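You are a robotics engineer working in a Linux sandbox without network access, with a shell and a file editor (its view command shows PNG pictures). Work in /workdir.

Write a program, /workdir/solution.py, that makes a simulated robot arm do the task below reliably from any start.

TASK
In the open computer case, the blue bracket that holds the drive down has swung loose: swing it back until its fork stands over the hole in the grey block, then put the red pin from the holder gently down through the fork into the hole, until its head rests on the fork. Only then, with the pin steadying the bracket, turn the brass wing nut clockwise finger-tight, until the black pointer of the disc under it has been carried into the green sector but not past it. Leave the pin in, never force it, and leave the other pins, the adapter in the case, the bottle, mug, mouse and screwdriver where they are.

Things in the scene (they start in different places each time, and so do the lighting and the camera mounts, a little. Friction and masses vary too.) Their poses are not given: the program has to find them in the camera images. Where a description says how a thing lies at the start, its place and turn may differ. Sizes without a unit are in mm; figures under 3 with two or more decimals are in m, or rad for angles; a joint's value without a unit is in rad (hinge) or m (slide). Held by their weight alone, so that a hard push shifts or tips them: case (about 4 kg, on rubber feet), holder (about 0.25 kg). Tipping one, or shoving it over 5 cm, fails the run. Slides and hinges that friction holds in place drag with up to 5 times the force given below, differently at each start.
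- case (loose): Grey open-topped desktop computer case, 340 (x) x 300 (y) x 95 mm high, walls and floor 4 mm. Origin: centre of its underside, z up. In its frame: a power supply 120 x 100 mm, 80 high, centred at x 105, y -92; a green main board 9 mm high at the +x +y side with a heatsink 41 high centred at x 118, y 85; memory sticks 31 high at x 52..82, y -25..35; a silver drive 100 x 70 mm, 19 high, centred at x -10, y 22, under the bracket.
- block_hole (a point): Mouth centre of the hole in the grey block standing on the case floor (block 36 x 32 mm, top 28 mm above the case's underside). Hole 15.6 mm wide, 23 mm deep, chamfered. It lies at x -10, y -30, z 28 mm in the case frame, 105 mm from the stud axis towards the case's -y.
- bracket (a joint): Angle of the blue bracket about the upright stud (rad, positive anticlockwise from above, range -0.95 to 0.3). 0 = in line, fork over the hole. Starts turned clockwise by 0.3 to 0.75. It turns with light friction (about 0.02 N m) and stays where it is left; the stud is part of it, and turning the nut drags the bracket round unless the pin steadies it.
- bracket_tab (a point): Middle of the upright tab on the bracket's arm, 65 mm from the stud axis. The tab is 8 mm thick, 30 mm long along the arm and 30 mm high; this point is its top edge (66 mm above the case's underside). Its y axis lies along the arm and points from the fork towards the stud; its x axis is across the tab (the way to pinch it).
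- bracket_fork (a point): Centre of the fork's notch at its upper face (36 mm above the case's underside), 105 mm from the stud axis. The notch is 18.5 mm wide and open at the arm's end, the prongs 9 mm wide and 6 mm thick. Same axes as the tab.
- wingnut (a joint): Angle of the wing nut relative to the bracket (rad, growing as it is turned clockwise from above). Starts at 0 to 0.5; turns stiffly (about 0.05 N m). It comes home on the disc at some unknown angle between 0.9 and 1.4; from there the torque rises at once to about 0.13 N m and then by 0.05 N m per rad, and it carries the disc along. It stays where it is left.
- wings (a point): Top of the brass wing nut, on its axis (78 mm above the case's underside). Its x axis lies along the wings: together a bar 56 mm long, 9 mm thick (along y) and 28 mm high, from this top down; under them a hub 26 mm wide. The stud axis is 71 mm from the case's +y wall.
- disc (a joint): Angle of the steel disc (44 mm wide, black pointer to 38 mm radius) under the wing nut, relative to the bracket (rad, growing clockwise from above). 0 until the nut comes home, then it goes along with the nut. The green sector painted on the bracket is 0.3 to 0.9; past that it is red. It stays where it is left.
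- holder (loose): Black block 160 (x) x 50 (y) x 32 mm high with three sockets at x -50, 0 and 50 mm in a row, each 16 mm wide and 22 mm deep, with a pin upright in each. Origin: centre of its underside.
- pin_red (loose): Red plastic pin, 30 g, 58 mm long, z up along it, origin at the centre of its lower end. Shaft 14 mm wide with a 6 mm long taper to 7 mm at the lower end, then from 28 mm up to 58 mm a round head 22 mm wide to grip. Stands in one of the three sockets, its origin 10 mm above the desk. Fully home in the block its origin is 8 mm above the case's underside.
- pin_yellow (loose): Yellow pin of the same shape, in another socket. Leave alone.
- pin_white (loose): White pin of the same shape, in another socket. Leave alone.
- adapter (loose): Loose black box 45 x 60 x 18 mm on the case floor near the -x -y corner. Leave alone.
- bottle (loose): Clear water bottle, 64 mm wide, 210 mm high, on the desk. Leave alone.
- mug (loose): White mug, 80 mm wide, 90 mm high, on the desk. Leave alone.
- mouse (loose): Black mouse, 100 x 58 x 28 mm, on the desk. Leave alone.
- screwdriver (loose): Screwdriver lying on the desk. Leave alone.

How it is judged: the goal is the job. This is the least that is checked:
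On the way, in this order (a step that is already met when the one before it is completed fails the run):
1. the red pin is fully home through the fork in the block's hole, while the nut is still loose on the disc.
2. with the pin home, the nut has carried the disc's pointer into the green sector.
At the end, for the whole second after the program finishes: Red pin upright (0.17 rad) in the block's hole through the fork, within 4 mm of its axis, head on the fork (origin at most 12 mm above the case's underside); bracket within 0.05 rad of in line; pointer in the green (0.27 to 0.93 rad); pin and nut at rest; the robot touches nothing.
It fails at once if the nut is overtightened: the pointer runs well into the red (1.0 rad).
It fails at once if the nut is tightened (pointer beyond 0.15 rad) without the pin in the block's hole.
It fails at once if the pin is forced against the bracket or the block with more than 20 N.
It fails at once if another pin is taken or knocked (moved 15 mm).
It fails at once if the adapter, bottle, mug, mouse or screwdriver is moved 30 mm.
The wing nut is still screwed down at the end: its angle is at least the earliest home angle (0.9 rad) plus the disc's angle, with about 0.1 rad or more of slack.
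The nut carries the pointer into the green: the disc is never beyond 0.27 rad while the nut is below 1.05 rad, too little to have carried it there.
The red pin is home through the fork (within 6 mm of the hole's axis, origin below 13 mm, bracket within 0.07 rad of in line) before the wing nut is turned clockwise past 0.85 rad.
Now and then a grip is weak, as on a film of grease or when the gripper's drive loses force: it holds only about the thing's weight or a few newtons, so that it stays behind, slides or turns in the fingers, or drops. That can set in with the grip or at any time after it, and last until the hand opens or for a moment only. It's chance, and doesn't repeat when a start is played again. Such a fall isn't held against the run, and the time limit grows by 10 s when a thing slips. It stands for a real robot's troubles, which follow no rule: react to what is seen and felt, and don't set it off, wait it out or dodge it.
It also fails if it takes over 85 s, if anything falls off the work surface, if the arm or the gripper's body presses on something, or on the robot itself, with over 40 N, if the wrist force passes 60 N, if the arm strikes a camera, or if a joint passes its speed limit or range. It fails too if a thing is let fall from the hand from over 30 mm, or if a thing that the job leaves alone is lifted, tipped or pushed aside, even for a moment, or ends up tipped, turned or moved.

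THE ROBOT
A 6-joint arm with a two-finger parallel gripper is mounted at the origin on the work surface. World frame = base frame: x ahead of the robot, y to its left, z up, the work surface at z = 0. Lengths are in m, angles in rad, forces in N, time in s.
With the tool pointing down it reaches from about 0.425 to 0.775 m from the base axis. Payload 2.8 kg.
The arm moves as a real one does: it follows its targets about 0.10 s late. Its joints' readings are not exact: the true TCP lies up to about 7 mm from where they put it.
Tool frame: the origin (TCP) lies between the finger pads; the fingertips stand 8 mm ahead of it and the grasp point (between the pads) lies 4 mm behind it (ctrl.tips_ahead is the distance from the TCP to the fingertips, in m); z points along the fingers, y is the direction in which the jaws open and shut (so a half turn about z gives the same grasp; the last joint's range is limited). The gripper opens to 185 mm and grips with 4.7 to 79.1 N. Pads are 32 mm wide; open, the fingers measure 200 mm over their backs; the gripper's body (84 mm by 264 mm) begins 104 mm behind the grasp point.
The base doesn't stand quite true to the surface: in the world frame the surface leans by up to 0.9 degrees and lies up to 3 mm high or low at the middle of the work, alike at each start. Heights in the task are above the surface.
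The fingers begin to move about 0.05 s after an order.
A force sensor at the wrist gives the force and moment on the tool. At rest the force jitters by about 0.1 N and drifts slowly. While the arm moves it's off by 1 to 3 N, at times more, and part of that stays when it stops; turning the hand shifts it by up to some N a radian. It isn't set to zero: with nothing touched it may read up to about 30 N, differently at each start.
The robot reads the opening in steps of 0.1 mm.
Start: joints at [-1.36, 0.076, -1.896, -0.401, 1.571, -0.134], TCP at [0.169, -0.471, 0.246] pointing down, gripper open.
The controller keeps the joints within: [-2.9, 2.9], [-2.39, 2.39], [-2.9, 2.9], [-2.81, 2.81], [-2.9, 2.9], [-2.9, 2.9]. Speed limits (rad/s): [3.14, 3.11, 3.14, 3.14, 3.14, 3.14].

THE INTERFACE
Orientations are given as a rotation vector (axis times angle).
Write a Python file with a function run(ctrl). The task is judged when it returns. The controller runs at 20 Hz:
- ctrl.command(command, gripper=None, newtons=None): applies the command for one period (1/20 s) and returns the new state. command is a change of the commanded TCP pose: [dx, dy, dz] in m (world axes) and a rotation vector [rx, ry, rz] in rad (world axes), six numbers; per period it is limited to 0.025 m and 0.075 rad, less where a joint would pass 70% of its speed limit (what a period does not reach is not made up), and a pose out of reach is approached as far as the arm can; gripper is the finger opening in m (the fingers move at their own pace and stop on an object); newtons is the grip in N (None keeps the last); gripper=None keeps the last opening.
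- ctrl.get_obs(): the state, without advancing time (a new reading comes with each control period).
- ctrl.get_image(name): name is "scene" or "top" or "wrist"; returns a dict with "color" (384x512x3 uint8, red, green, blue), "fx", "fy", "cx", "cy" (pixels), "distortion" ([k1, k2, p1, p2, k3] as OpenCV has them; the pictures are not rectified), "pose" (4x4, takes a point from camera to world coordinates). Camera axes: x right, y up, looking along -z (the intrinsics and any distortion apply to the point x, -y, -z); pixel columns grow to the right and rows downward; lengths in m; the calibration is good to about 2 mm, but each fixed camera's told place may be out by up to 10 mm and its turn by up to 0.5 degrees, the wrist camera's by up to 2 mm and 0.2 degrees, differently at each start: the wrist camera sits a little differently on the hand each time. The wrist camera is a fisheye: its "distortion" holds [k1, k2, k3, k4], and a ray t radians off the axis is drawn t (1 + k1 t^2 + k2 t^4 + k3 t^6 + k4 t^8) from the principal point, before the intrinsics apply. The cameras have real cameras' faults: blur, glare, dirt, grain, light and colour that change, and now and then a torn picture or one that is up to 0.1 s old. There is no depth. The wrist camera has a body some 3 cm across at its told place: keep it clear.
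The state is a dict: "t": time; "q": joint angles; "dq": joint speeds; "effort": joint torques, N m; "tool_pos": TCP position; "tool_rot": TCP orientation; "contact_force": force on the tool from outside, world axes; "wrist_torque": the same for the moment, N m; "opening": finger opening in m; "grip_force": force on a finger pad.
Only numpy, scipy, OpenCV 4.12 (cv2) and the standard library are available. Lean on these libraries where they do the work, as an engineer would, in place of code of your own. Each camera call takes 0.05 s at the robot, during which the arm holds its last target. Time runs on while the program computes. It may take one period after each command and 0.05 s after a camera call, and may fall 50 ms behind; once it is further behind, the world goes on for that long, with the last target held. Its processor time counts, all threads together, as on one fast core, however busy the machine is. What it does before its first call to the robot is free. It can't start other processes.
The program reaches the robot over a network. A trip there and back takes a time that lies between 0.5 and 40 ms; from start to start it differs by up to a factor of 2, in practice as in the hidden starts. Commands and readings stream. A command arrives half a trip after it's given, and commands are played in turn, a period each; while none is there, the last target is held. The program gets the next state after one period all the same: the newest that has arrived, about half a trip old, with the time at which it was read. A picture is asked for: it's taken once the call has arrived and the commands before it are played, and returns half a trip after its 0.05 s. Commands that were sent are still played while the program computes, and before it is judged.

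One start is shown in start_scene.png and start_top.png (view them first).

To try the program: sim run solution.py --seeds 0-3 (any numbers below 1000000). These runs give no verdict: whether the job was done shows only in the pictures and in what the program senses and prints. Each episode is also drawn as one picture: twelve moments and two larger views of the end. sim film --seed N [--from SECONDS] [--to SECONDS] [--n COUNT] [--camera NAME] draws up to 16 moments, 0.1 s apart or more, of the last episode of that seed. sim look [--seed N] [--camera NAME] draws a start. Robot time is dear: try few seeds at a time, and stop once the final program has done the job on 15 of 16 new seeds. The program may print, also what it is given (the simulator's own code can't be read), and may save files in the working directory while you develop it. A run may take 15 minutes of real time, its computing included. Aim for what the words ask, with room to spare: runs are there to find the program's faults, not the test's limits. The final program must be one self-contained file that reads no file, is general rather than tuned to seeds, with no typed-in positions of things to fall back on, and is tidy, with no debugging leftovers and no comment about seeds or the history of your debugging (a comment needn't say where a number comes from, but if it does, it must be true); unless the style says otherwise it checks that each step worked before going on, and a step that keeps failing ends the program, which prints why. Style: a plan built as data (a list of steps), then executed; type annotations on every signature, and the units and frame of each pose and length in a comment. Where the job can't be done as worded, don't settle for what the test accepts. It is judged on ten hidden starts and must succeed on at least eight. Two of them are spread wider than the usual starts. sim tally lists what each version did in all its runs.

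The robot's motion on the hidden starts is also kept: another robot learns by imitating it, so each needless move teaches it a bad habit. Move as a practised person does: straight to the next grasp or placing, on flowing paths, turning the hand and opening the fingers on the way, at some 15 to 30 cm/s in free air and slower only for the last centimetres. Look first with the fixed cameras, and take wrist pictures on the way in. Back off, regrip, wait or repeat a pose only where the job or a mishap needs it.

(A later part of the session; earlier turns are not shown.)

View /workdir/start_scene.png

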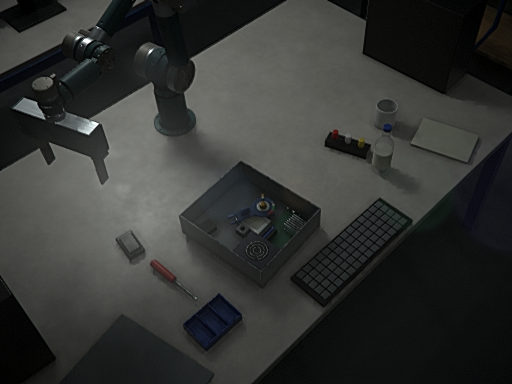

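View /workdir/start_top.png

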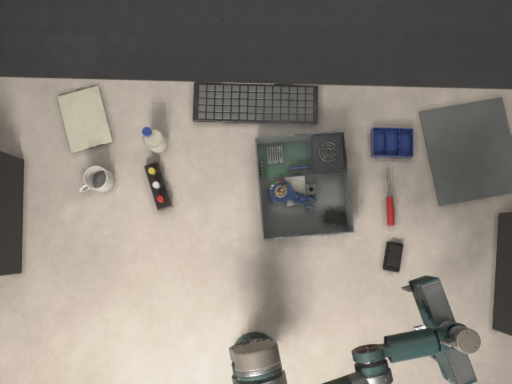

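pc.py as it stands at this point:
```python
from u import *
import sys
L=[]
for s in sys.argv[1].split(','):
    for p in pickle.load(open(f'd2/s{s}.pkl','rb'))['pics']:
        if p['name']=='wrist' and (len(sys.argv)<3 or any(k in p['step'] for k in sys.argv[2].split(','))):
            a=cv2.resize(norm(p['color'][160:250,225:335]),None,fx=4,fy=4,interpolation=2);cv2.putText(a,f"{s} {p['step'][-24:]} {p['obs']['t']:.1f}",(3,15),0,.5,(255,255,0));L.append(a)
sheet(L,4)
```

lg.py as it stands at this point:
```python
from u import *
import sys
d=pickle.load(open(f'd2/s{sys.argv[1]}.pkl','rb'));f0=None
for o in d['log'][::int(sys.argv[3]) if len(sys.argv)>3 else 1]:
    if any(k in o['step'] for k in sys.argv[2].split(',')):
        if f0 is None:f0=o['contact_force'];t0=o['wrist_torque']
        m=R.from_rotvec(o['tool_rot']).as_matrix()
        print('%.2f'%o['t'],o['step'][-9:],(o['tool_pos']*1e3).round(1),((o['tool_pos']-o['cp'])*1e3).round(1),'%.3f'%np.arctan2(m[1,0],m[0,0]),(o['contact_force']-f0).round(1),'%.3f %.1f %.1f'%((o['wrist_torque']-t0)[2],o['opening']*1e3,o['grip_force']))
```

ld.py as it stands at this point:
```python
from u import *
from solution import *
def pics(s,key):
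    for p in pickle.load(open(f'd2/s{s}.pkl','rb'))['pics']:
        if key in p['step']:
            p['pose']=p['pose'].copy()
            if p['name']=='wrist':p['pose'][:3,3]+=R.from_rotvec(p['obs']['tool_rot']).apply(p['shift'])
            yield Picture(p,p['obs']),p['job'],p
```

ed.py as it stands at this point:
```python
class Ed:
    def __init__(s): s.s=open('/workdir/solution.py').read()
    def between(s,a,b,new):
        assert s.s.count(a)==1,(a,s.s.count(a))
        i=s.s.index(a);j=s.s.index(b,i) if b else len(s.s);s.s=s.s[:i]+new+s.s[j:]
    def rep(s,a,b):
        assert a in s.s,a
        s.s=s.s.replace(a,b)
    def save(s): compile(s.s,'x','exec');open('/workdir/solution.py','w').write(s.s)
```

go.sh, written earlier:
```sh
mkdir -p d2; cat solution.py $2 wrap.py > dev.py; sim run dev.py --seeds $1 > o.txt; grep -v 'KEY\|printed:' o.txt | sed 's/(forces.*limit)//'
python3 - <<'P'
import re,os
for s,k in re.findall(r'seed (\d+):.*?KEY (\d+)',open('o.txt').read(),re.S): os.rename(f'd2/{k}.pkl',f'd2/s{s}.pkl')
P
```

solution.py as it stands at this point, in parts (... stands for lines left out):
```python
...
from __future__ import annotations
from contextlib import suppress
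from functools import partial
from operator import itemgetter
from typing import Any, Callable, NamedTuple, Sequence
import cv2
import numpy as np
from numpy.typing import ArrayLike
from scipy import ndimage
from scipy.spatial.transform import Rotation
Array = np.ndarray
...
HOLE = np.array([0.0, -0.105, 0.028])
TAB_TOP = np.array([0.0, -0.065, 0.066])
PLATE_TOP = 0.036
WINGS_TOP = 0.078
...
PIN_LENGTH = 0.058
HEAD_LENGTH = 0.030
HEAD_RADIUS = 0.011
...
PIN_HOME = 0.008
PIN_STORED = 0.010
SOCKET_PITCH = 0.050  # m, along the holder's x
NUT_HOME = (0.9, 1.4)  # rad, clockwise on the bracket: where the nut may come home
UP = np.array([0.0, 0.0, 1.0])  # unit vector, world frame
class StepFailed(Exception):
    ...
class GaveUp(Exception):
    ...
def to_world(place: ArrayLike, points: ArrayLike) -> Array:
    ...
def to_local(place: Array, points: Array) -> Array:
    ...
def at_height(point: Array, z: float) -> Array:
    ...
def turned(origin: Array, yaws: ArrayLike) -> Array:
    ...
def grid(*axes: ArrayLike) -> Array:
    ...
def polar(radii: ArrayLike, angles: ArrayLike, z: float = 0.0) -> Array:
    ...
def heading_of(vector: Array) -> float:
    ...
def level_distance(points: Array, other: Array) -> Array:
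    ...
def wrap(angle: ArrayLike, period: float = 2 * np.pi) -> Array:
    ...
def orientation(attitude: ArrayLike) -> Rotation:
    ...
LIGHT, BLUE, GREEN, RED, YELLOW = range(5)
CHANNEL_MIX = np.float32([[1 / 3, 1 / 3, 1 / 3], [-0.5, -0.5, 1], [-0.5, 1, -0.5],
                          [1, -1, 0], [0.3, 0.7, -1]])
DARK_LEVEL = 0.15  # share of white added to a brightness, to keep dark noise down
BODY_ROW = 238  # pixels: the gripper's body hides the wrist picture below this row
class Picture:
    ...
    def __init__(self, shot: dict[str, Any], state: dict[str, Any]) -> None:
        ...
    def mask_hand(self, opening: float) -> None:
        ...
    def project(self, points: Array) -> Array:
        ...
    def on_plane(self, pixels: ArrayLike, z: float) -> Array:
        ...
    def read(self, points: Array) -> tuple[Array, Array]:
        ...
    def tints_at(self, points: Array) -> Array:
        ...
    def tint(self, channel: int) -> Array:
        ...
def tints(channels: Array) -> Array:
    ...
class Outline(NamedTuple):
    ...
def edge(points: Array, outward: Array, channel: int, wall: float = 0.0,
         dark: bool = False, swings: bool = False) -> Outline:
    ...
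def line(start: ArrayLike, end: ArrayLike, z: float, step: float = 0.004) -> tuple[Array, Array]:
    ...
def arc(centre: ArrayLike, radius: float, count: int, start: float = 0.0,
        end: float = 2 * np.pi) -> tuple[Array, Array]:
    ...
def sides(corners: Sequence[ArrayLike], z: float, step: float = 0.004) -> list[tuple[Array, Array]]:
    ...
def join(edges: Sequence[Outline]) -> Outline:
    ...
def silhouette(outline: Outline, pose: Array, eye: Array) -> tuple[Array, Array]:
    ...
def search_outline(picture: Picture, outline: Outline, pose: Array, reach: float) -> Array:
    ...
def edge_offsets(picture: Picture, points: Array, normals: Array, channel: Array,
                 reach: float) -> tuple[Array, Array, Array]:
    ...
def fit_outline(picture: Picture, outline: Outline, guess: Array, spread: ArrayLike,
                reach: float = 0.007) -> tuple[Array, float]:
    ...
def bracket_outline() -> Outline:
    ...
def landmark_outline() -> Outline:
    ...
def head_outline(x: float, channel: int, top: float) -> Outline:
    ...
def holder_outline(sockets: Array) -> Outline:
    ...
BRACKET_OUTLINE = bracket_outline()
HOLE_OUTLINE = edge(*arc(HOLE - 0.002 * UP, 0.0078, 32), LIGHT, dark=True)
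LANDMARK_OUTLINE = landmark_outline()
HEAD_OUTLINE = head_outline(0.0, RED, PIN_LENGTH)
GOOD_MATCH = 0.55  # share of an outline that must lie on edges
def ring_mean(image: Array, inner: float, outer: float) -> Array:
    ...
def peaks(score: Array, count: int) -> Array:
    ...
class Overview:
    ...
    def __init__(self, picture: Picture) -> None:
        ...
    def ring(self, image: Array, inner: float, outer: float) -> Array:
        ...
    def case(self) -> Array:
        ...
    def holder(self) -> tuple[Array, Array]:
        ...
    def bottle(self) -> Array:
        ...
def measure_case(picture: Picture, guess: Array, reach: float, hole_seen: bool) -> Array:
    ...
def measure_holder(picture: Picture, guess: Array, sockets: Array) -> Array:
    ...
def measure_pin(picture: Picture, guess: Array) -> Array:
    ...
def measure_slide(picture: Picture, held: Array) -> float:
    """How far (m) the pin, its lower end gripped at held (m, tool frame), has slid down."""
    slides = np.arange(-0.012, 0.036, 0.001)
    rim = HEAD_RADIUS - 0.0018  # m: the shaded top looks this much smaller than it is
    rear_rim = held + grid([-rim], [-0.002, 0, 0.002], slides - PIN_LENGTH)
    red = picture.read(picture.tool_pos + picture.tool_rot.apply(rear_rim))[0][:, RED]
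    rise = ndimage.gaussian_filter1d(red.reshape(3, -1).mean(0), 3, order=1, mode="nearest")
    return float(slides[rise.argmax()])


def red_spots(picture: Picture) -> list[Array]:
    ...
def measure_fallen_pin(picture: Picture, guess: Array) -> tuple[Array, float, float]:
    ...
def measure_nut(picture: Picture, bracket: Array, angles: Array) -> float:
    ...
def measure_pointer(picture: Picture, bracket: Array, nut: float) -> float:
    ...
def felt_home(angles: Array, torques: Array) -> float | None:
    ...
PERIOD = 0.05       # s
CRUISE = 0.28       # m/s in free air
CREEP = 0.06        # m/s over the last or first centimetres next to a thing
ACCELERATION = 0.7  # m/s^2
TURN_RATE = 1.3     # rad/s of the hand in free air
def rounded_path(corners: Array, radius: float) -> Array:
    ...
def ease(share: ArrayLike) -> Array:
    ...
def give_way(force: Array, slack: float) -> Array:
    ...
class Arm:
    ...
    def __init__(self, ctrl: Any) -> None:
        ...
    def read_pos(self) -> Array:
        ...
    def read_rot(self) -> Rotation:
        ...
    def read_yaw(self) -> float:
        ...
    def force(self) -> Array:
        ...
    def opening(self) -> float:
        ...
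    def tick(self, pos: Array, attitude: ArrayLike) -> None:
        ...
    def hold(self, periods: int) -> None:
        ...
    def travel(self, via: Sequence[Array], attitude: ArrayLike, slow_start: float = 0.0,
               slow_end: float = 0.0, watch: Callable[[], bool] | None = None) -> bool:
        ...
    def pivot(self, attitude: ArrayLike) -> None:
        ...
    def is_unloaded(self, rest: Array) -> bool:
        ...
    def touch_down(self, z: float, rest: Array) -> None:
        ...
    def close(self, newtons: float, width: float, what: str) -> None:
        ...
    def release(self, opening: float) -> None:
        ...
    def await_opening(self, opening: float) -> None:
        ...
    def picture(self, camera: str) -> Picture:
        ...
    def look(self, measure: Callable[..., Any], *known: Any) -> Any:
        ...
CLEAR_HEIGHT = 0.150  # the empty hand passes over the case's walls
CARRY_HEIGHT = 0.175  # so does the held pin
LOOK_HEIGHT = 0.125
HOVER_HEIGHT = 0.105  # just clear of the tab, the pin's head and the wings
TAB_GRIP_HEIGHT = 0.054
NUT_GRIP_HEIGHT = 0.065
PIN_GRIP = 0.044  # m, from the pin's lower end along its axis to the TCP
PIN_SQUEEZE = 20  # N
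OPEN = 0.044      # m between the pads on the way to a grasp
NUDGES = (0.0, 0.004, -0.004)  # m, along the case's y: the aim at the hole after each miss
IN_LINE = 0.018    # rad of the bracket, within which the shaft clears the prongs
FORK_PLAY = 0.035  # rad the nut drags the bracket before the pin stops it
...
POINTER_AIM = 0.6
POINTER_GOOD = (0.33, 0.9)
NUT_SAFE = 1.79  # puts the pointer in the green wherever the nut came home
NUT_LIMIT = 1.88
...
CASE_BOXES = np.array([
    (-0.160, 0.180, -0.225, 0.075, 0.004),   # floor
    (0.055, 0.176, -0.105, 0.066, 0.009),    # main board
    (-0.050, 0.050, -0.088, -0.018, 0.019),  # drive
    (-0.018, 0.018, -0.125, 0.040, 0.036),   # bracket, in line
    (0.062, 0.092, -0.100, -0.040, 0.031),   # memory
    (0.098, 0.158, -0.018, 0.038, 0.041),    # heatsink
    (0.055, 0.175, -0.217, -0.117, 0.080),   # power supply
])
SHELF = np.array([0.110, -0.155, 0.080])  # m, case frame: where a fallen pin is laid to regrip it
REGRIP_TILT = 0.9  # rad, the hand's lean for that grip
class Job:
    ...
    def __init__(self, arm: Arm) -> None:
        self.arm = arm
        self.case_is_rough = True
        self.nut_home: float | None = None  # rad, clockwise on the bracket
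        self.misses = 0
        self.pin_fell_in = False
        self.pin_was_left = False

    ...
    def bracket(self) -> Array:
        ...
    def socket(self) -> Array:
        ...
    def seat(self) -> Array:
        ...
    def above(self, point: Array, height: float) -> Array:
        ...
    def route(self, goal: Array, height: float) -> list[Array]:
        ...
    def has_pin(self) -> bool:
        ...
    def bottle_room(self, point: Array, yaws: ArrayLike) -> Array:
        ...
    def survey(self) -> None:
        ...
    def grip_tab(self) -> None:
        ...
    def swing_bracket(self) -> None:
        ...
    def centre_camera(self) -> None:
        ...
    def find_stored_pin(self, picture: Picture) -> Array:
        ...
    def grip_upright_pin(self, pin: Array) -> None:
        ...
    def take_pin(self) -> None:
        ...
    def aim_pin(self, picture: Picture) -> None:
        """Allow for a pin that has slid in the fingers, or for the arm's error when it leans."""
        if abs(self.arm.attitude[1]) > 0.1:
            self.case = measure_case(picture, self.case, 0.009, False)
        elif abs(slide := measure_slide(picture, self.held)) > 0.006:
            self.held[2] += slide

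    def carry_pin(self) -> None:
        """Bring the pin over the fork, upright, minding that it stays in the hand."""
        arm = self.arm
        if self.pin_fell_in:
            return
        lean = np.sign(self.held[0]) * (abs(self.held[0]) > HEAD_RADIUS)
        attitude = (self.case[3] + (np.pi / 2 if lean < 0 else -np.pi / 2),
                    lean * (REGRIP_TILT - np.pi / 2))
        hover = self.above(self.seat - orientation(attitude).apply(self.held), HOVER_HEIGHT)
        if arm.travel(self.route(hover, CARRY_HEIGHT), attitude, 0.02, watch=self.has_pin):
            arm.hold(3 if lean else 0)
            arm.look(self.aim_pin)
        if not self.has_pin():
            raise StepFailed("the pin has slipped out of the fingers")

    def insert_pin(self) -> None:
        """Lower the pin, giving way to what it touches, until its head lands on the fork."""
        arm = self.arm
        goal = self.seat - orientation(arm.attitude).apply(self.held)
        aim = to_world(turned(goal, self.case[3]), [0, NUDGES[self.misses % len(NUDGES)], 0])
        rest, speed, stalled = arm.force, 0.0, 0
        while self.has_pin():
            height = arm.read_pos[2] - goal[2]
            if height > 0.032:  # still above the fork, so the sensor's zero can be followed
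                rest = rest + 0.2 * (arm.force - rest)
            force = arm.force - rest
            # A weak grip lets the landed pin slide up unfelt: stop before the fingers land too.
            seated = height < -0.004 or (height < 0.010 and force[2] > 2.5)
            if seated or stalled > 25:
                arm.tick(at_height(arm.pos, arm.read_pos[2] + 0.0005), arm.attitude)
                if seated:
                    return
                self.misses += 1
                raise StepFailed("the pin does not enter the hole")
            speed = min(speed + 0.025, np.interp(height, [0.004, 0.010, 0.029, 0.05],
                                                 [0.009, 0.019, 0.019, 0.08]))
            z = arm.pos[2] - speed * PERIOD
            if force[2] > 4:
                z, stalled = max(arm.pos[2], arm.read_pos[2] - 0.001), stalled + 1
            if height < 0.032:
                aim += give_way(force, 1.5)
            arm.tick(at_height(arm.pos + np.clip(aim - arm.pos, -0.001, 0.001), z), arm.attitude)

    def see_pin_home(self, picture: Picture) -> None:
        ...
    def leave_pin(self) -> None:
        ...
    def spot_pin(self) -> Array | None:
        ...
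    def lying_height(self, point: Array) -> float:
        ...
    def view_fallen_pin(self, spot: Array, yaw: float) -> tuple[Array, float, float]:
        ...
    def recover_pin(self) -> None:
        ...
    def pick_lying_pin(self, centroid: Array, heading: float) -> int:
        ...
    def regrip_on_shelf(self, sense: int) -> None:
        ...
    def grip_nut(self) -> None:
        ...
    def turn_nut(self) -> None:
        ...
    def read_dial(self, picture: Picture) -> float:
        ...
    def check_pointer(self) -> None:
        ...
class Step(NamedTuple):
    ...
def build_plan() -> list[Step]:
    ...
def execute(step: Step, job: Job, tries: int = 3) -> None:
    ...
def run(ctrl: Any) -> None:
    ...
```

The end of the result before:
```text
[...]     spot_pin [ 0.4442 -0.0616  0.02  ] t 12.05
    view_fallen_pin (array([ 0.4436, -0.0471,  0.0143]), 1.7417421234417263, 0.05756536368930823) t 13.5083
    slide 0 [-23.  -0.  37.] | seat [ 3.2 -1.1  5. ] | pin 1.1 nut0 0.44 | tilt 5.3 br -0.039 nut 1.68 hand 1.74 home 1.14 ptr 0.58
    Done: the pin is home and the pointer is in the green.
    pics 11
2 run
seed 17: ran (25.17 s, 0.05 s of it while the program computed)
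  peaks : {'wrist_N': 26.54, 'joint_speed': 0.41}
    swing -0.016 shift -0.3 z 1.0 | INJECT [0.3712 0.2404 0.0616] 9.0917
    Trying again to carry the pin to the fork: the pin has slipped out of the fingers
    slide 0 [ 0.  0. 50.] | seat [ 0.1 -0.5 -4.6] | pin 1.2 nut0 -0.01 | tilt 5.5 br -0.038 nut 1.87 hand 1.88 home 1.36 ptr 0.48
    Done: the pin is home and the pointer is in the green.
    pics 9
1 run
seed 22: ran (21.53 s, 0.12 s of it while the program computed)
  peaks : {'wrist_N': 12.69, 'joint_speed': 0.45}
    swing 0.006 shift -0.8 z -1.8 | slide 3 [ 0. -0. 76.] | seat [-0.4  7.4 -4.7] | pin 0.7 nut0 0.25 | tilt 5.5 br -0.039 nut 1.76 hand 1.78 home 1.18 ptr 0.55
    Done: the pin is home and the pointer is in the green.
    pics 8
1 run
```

```bash
cd /workdir; python3 pc.py 22,17,19,20,21,18 carry; python3 lg.py 22 carry,insert 4 | tail -24; python3 lg.py 17 insert 3 | tail -7; python3 - <<'E'
from ld import *
for s in (22,17,18,13,14):
  for P,j,p in pics(s,'carry'):
    sl=np.arange(-0.012,0.036,.001);v,_=P.read(P.tool_pos+P.tool_rot.apply(j['held']+grid([-.0092],[-.002,0,.002],sl-.058)))
    print(s,v[:,RED].reshape(3,-1).mean(0)[::3].round(2))
E
```

View /workdir/a.png

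```text
9.32 carry_pin [627.5 333.9  49.8] [ 0.1 -0.6 -5.6] 0.337 [0. 0. 0.] 0.000 21.5 20.0
9.53 carry_pin [625.3 332.9  56.4] [ -2.2  -1.7 -11.2] 0.337 [-0.1 -0.2 -1.2] -0.003 21.5 20.0
9.72 carry_pin [626.5 333.4  74.7] [ -1.   -1.2 -20.8] 0.335 [-0.4 -0.4 -1.2] 0.006 21.5 20.0
9.93 carry_pin [626.1 333.3 112.7] [  0.8   5.1 -34.1] 0.298 [ 0.3 -0.1 -2. ] -0.012 21.5 20.0
10.12 carry_pin [623.1 320.7 166. ] [11.7 33.2 -6.7] 0.188 [1.7 2.2 2.3] -0.072 21.5 20.0
10.32 carry_pin [605.4 271.  178.2] [12.  36.5  5. ] -0.005 [-1.2 -1.3  0.3] -0.152 21.5 20.0
10.53 carry_pin [587.  217.1 176.6] [11.2 34.4  3.4] -0.250 [-1.5 -0.9 -0.1] -0.266 21.5 20.0
10.72 carry_pin [570.2 166.4 176.6] [11.2 33.   3.5] -0.509 [-1.8 -1.1 -0. ] -0.353 21.5 20.0
10.93 carry_pin [553.7 116.8 176.5] [11.9 34.   3.4] -0.769 [-2.9 -0.4 -1. ] -0.399 21.5 20.0
11.12 carry_pin [536.4  64.8 176.5] [12.6 35.   3.3] -1.026 [-2.4  0.4 -0.5] -0.434 21.5 20.0
11.32 carry_pin [518.7  11.5 176.5] [12.8 34.6  4.3] -1.250 [-3.6  0.7 -0.5] -0.439 21.5 20.0
11.53 carry_pin [503.4 -40.1 171. ] [10.5 21.2 27.5] -1.413 [-3.7 -0.7 -0.3] -0.440 21.5 20.0
11.72 carry_pin [495.  -64.4 135.2] [ 3.7  1.9 24.9] -1.490 [-3.7 -0.4 -1.2] -0.436 21.5 20.0
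12.00 nsert_pin [493.2 -65.3 107.2] [ 2.5 -0.1  5. ] -1.503 [-3.8  0.8 -0.9] -0.432 21.5 20.0
12.20 nsert_pin [492.1 -65.2 103.9] [ 1.4 -3.9  5.5] -1.508 [-3.6  1.1 -0.3] -0.410 21.5 20.0
12.40 nsert_pin [490.9 -61.7  98.3] [ 0.2 -3.5  3.6] -1.510 [-3.6  0.5 -0.2] -0.417 21.5 20.0
12.60 nsert_pin [490.8 -59.3  94. ] [ 0.1 -1.   3.2] -1.508 [-3.5  0.6 -0.4] -0.402 21.5 20.0
12.80 nsert_pin [490.8 -59.   90.1] [ 0.1 -0.7  3. ] -1.507 [-3.5  0.8 -0.4] -0.410 21.5 20.0
13.00 nsert_pin [490.7 -58.8  86.5] [ 0.  -0.6  2.2] -1.507 [-3.7  0.8 -0.4] -0.409 21.5 20.0
13.20 nsert_pin [490.8 -58.8  84.3] [ 0.1 -0.6  1.8] -1.507 [-3.9  0.9 -0.3] -0.408 21.5 20.0
13.40 nsert_pin [490.8 -58.8  82.5] [ 0.1 -0.6  1.9] -1.507 [-3.6  1.1 -0.4] -0.416 21.5 20.0
13.60 nsert_pin [490.8 -58.8  80.7] [ 0.1 -0.6  1.9] -1.507 [-3.7  0.7 -0.4] -0.432 21.5 20.0
13.80 nsert_pin [490.8 -58.8  78.9] [ 0.1 -0.6  1.9] -1.507 [-3.8  1.3 -0.4] -0.387 21.5 20.0
14.00 nsert_pin [490.8 -58.8  77.1] [ 0.1 -0.6 -0.9] -1.507 [-3.8  0.9 -0.2] -0.411 21.5 20.0
16.25 nsert_pin [ 577.8 -229.2   62.9] [ 0.  -0.5  1.8] -1.636 [-1.3  0.1  0.4] -0.024 21.5 19.9
16.40 nsert_pin [ 577.9 -229.3   61.6] [ 0.1 -0.5  1.8] -1.636 [-1.3  0.1  0.9] -0.020 21.5 19.9
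16.55 nsert_pin [ 577.9 -229.3   60.2] [ 0.1 -0.5  1.8] -1.636 [-1.8 -0.   0.6] -0.011 21.5 19.9
16.70 nsert_pin [ 577.9 -229.3   58.9] [ 0.1 -0.5  1.8] -1.636 [-1.4 -0.1  0.9] -0.026 21.5 19.9
16.85 nsert_pin [ 577.9 -229.3   57.5] [ 0.1 -0.5  1.8] -1.636 [-1.4 -0.3  0.6] -0.024 21.5 19.9
17.00 nsert_pin [ 577.9 -229.3   56.2] [ 0.1 -0.5  1.8] -1.636 [-1.4 -0.2  0.6] -0.021 21.5 19.9
17.15 nsert_pin [ 577.9 -229.3   54.8] [ 0.1 -0.5 -1. ] -1.636 [-1.5 -0.1  0.6] -0.024 21.5 19.9
22 [-0.14 -0.13 -0.09 -0.04  0.    0.01  0.02  0.03  0.04  0.06  0.08  0.1   0.11  0.14  0.19  0.27]
17 [-0.11 -0.12 -0.12 -0.12 -0.12 -0.1  -0.06 -0.02  0.01  0.01  0.01  0.02  0.03  0.04  0.06  0.07]
18 [-0.12 -0.13 -0.13 -0.12 -0.11 -0.04  0.06  0.13  0.16  0.16  0.16  0.15  0.15  0.15  0.15  0.15]
13 [-0.14 -0.15 -0.15 -0.14 -0.05  0.11  0.26  0.33  0.34  0.32  0.31  0.3   0.29  0.29  0.28  0.28]
14 [-0.12 -0.12 -0.05  0.15  0.38  0.54  0.59  0.59  0.59  0.58  0.58  0.57  0.54  0.52  0.51  0.49]
```

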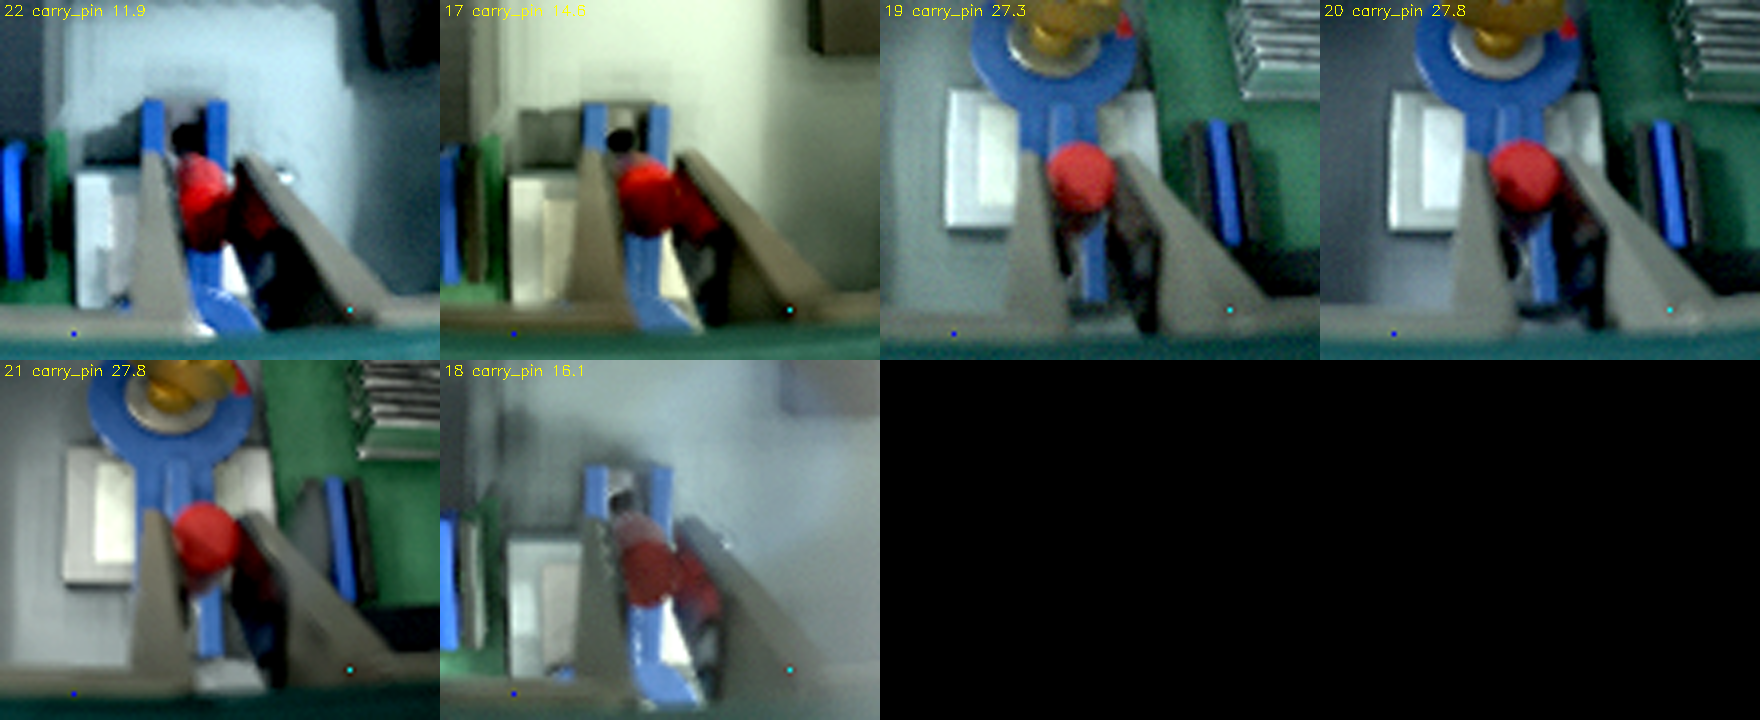

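```bash
cd /workdir; python3 - <<'E'
from ed import Ed
e=Ed()
e.rep("np.arange(-0.012, 0.036, 0.001)","np.arange(-0.012, 0.024, 0.001)")
e.between('''        if abs(self.arm.attitude[1]) > 0.1:''','    def carry_pin','''        if abs(self.arm.attitude[1]) > 0.1:
            self.case, self.slide = measure_case(picture, self.case, 0.009, False), 0.0
        else:
            self.slide = max(measure_slide(picture, self.held) - 0.004, 0.0)

''')
e.rep("        self.misses = 0\n","        self.slide = 0.0  # m that the pin seems to have slid down the tool's z, at least\n        self.misses = 0\n")
e.rep("            height = arm.read_pos[2] - goal[2]\n","            stroke_left = arm.read_pos[2] - goal[2]\n            height = stroke_left - self.slide\n")
e.rep("seated = height < -0.004 or","seated = stroke_left < -0.004 or")
e.save()
E
bash go.sh 22 fe.py
for i in $(seq 100 159); do sim look --seed $i --camera top >/dev/null; done
cat > t4.py <<'E'
from ld import *
d=pickle.load(open('d0/s3.pkl','rb'));L=[]
for s in range(100,160):
    im=dict(d['top'],color=cv2.imread(f'pics/look_{s}.png')[...,::-1].copy());P=Picture(im,d['obs']);a=norm(im['color'])
    try:
        O=Overview(P);c=O.case();h,k=O.holder();b=O.bottle();pin=to_world(h,[k[0],0,.068])
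        for p in [c[:3]+.036*UP,pin,b,to_world(c,HOLE),to_world(turned(c,c[3]+c[4]),HOLE),to_world(h,[k[2],0,.068])]:cv2.circle(a,tuple(np.int32(P.project(p)+.5).tolist()),5,(0,255,0),1)
        if not(-.8<c[4]<-.25) or level_distance(b,pin)<.13 or level_distance(b,c)<.25:print(s,c,level_distance(b,pin),level_distance(b,c))
    except StepFailed as e:print(s,e)
    a=a[100:270,120:370].copy();cv2.putText(a,str(s),(2,165),0,.4,(255,0,0));L.append(a)
sheet(L,7)
E
python3 t4.py
```

View /workdir/a.png

```text
seed 22: ran (29.71 s, 0.05 s of it while the program computed)
  peaks : {'wrist_N': 12.74, 'joint_speed': 0.45}
    swing 0.006 shift -0.8 z -1.9 | Trying again to carry the pin to the fork: the pin has slipped out of the fingers
    Trying again to carry the pin to the fork: the pin has slipped out of the fingers
    slide -4 [-0. -0. 45.] | Trying again to insert the pin: the pin does not enter the hole
    slide -2 [-0. -0. 45.] | seat [ 0.2  1.  -1.7] | pin 0.5 nut0 0.25 | tilt 5.5 br -0.039 nut 1.76 hand 1.78 home 1.18 ptr 0.57
    Done: the pin is home and the pointer is in the green.
    pics 11
1 run
[ WARN:0@0.292] global loadsave.cpp:275 findDecoder imread_('pics/look_100.png'): can't open/read file: check file path/integrity
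Traceback (most recent call last):
  File "/workdir/t4.py", line 4, in <module>
    im=dict(d['top'],color=cv2.imread(f'pics/look_{s}.png')[...,::-1].copy());P=Picture(im,d['obs']);a=norm(im['color'])
                           ~~~~~~~~~~~~~~~~~~~~~~~~~~~~~~~~^^^^^^^^^^
TypeError: 'NoneType' object is not subscriptable
```

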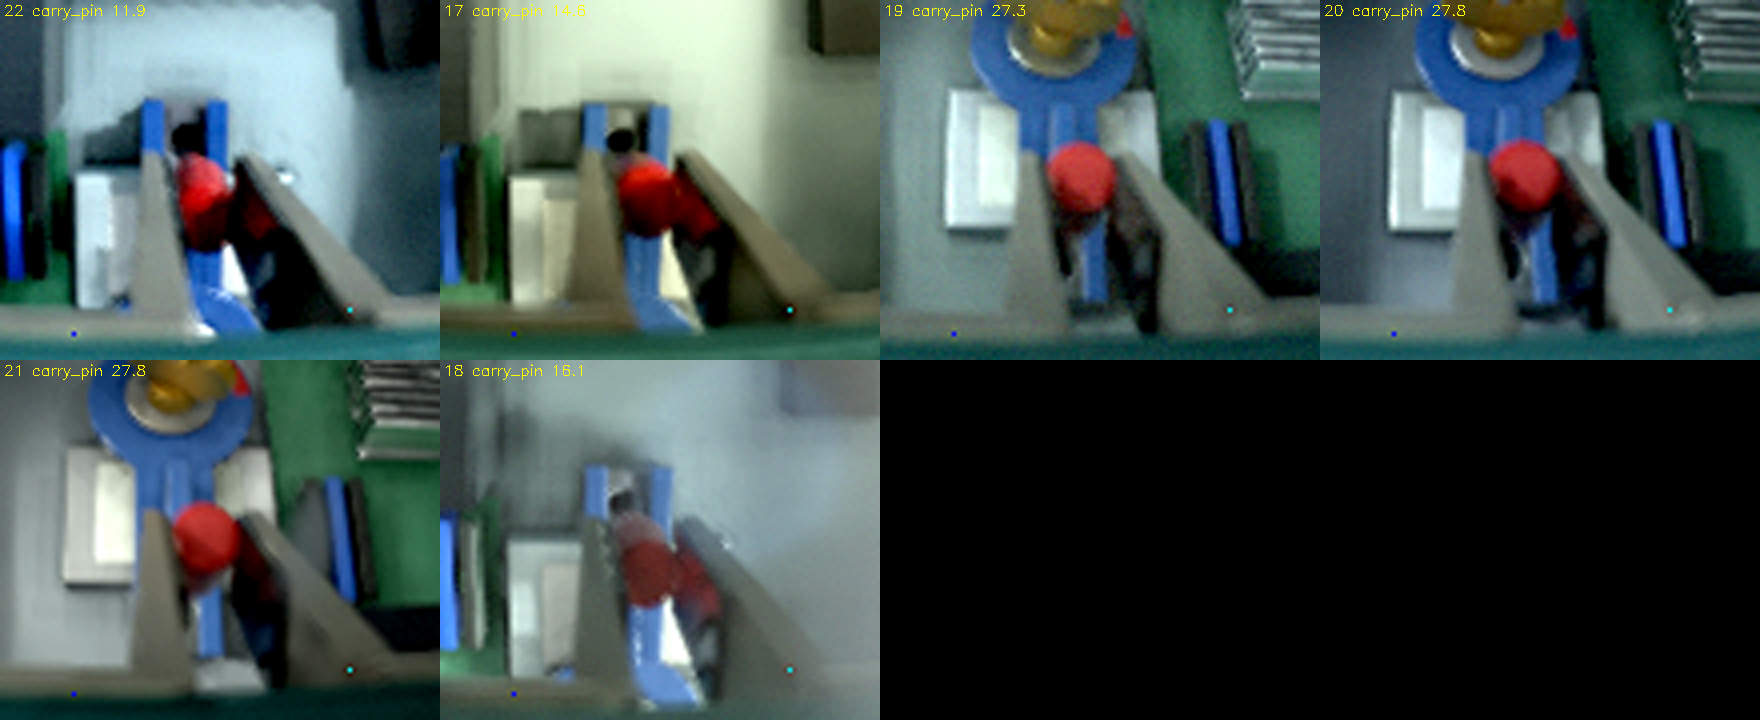

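```bash
cd /workdir; python3 lg.py 22 carry 2 | head -26; ls -tr pics | grep look | sed -n '3p;$p'; sed -i "s/look_{s}.png/look_{s-97}.png/" t4.py; python3 t4.py
```

View /workdir/a.png

```text
9.20 carry_pin [627.  333.8  50. ] [ 0.1 -0.6 -0.9] 0.337 [0. 0. 0.] 0.000 21.5 20.0
9.30 carry_pin [627.  333.8  50. ] [ 0.1 -0.7 -5.6] 0.337 [ 0.2 -0.2 -0. ] 0.014 21.6 11.2
9.40 carry_pin [625.8 333.3  51.1] [ -1.1  -1.2 -10.4] 0.337 [ 0.2 -0.2 -0.8] -0.015 21.9 1.1
9.50 carry_pin [624.7 332.7  56.5] [ -2.1  -1.7 -11.2] 0.337 [ 0.2  0.1 -0.8] 0.004 21.9 1.0
9.60 carry_pin [625.8 333.2  65.1] [ -1.   -1.3 -13.1] 0.337 [-0.2 -0.3 -0.3] 0.014 21.9 1.0
9.70 carry_pin [626.  333.2  74.9] [ -0.9  -1.2 -20.8] 0.335 [-0.2  0.1 -1.1] 0.001 9.2 0.0
9.80 carry_pin [625.9 333.2  90.3] [ -0.9  -1.2 -21.8] 0.326 [-0.3 -0.7 -1.1] -0.005 1.2 0.0
9.90 carry_pin [627.1 333.7 109.2] [  0.3  -0.5 -11. ] 0.309 [-0.2  0.1  1. ] 0.001 0.5 0.0
11.57 carry_pin [626.8 334.1  49.4] [ 0.2 -0.4 -0.5] 0.277 [-0.3 -0.1 -0.4] -0.033 21.5 20.0
11.68 carry_pin [626.8 334.1  49.5] [ 0.2 -0.4 -5.1] 0.277 [-0.2 -0.3  0.1] -0.037 21.6 11.2
11.78 carry_pin [625.6 333.6  50.4] [ -1.   -0.9 -10.2] 0.277 [-0.  -0.4 -1.1] -0.011 21.9 0.8
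11.88 carry_pin [624.2 333.   55.5] [ -2.3  -1.4 -11.3] 0.277 [-0.5 -0.7 -0.7] -0.015 21.9 0.7
11.97 carry_pin [625.1 333.3  63.7] [ -1.5  -1.1 -13.4] 0.277 [-0.3 -0.5 -0.2] -0.027 21.9 0.7
12.07 carry_pin [625.4 333.5  73.7] [ -1.2  -1.  -20.9] 0.275 [-0.5 -0.3 -1.5] -0.026 13.3 0.0
12.18 carry_pin [625.4 333.5  89.2] [ -1.2  -1.  -21.9] 0.267 [-0.  -0.  -0.9] -0.020 1.7 0.0
12.28 carry_pin [626.6 334.  108. ] [  0.1  -0.3 -11.1] 0.251 [ 0.1 -0.6  0.4] -0.032 0.5 0.0
14.06 carry_pin [626.4 333.9  48.1] [ 0.2 -0.3 -0.5] 0.282 [-0.5  0.  -0.1] -0.014 21.5 20.0
14.16 carry_pin [626.4 333.9  48.1] [ 0.2 -0.3 -5.1] 0.282 [-0.6  0.  -0.1] -0.017 21.5 20.0
14.26 carry_pin [625.2 333.3  49.1] [ -1.   -0.8 -10.2] 0.282 [-0.  -0.1 -1.4] -0.021 21.5 20.0
14.36 carry_pin [623.8 332.8  54.2] [ -2.4  -1.3 -11.3] 0.282 [-0.6 -0.4 -2.1] -0.009 21.5 20.0
14.46 carry_pin [624.5 333.1  62.3] [ -1.7  -1.1 -13.5] 0.282 [ 0.3 -0.4 -1.2] -0.017 21.5 20.0
14.56 carry_pin [624.9 333.2  72.3] [ -1.3  -0.9 -21. ] 0.282 [-0.2 -0.3 -2.1] -0.028 21.5 20.0
14.66 carry_pin [624.7 333.2  87.7] [ -1.4  -0.9 -30. ] 0.275 [ 0.3 -0.6 -2.4] -0.031 21.5 20.0
14.76 carry_pin [624.6 333.1 110.3] [  0.3   4.6 -34.6] 0.248 [-0.3  0.  -2. ] -0.039 21.5 20.0
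14.86 carry_pin [623.7 331.3 138.2] [  4.5  17.9 -25.5] 0.202 [-0.6  1.1  0.4] -0.061 21.5 20.0
14.96 carry_pin [622.3 320.8 164.1] [11.3 31.8 -8.3] 0.140 [0.3 1.8 2.1] -0.089 21.5 20.0
look_3.png
look_62.png
110 [ 0.5599  0.1305  0.      0.0384 -0.7   ] 0.1180439446392889 0.2910391079499623
128 [ 0.5261  0.088   0.      0.0284 -0.53  ] 0.11544007217700837 0.3643581332036816
135 [ 0.4587  0.0068  0.      0.1384 -0.42  ] 0.11023024905582535 0.41782210051394786
```

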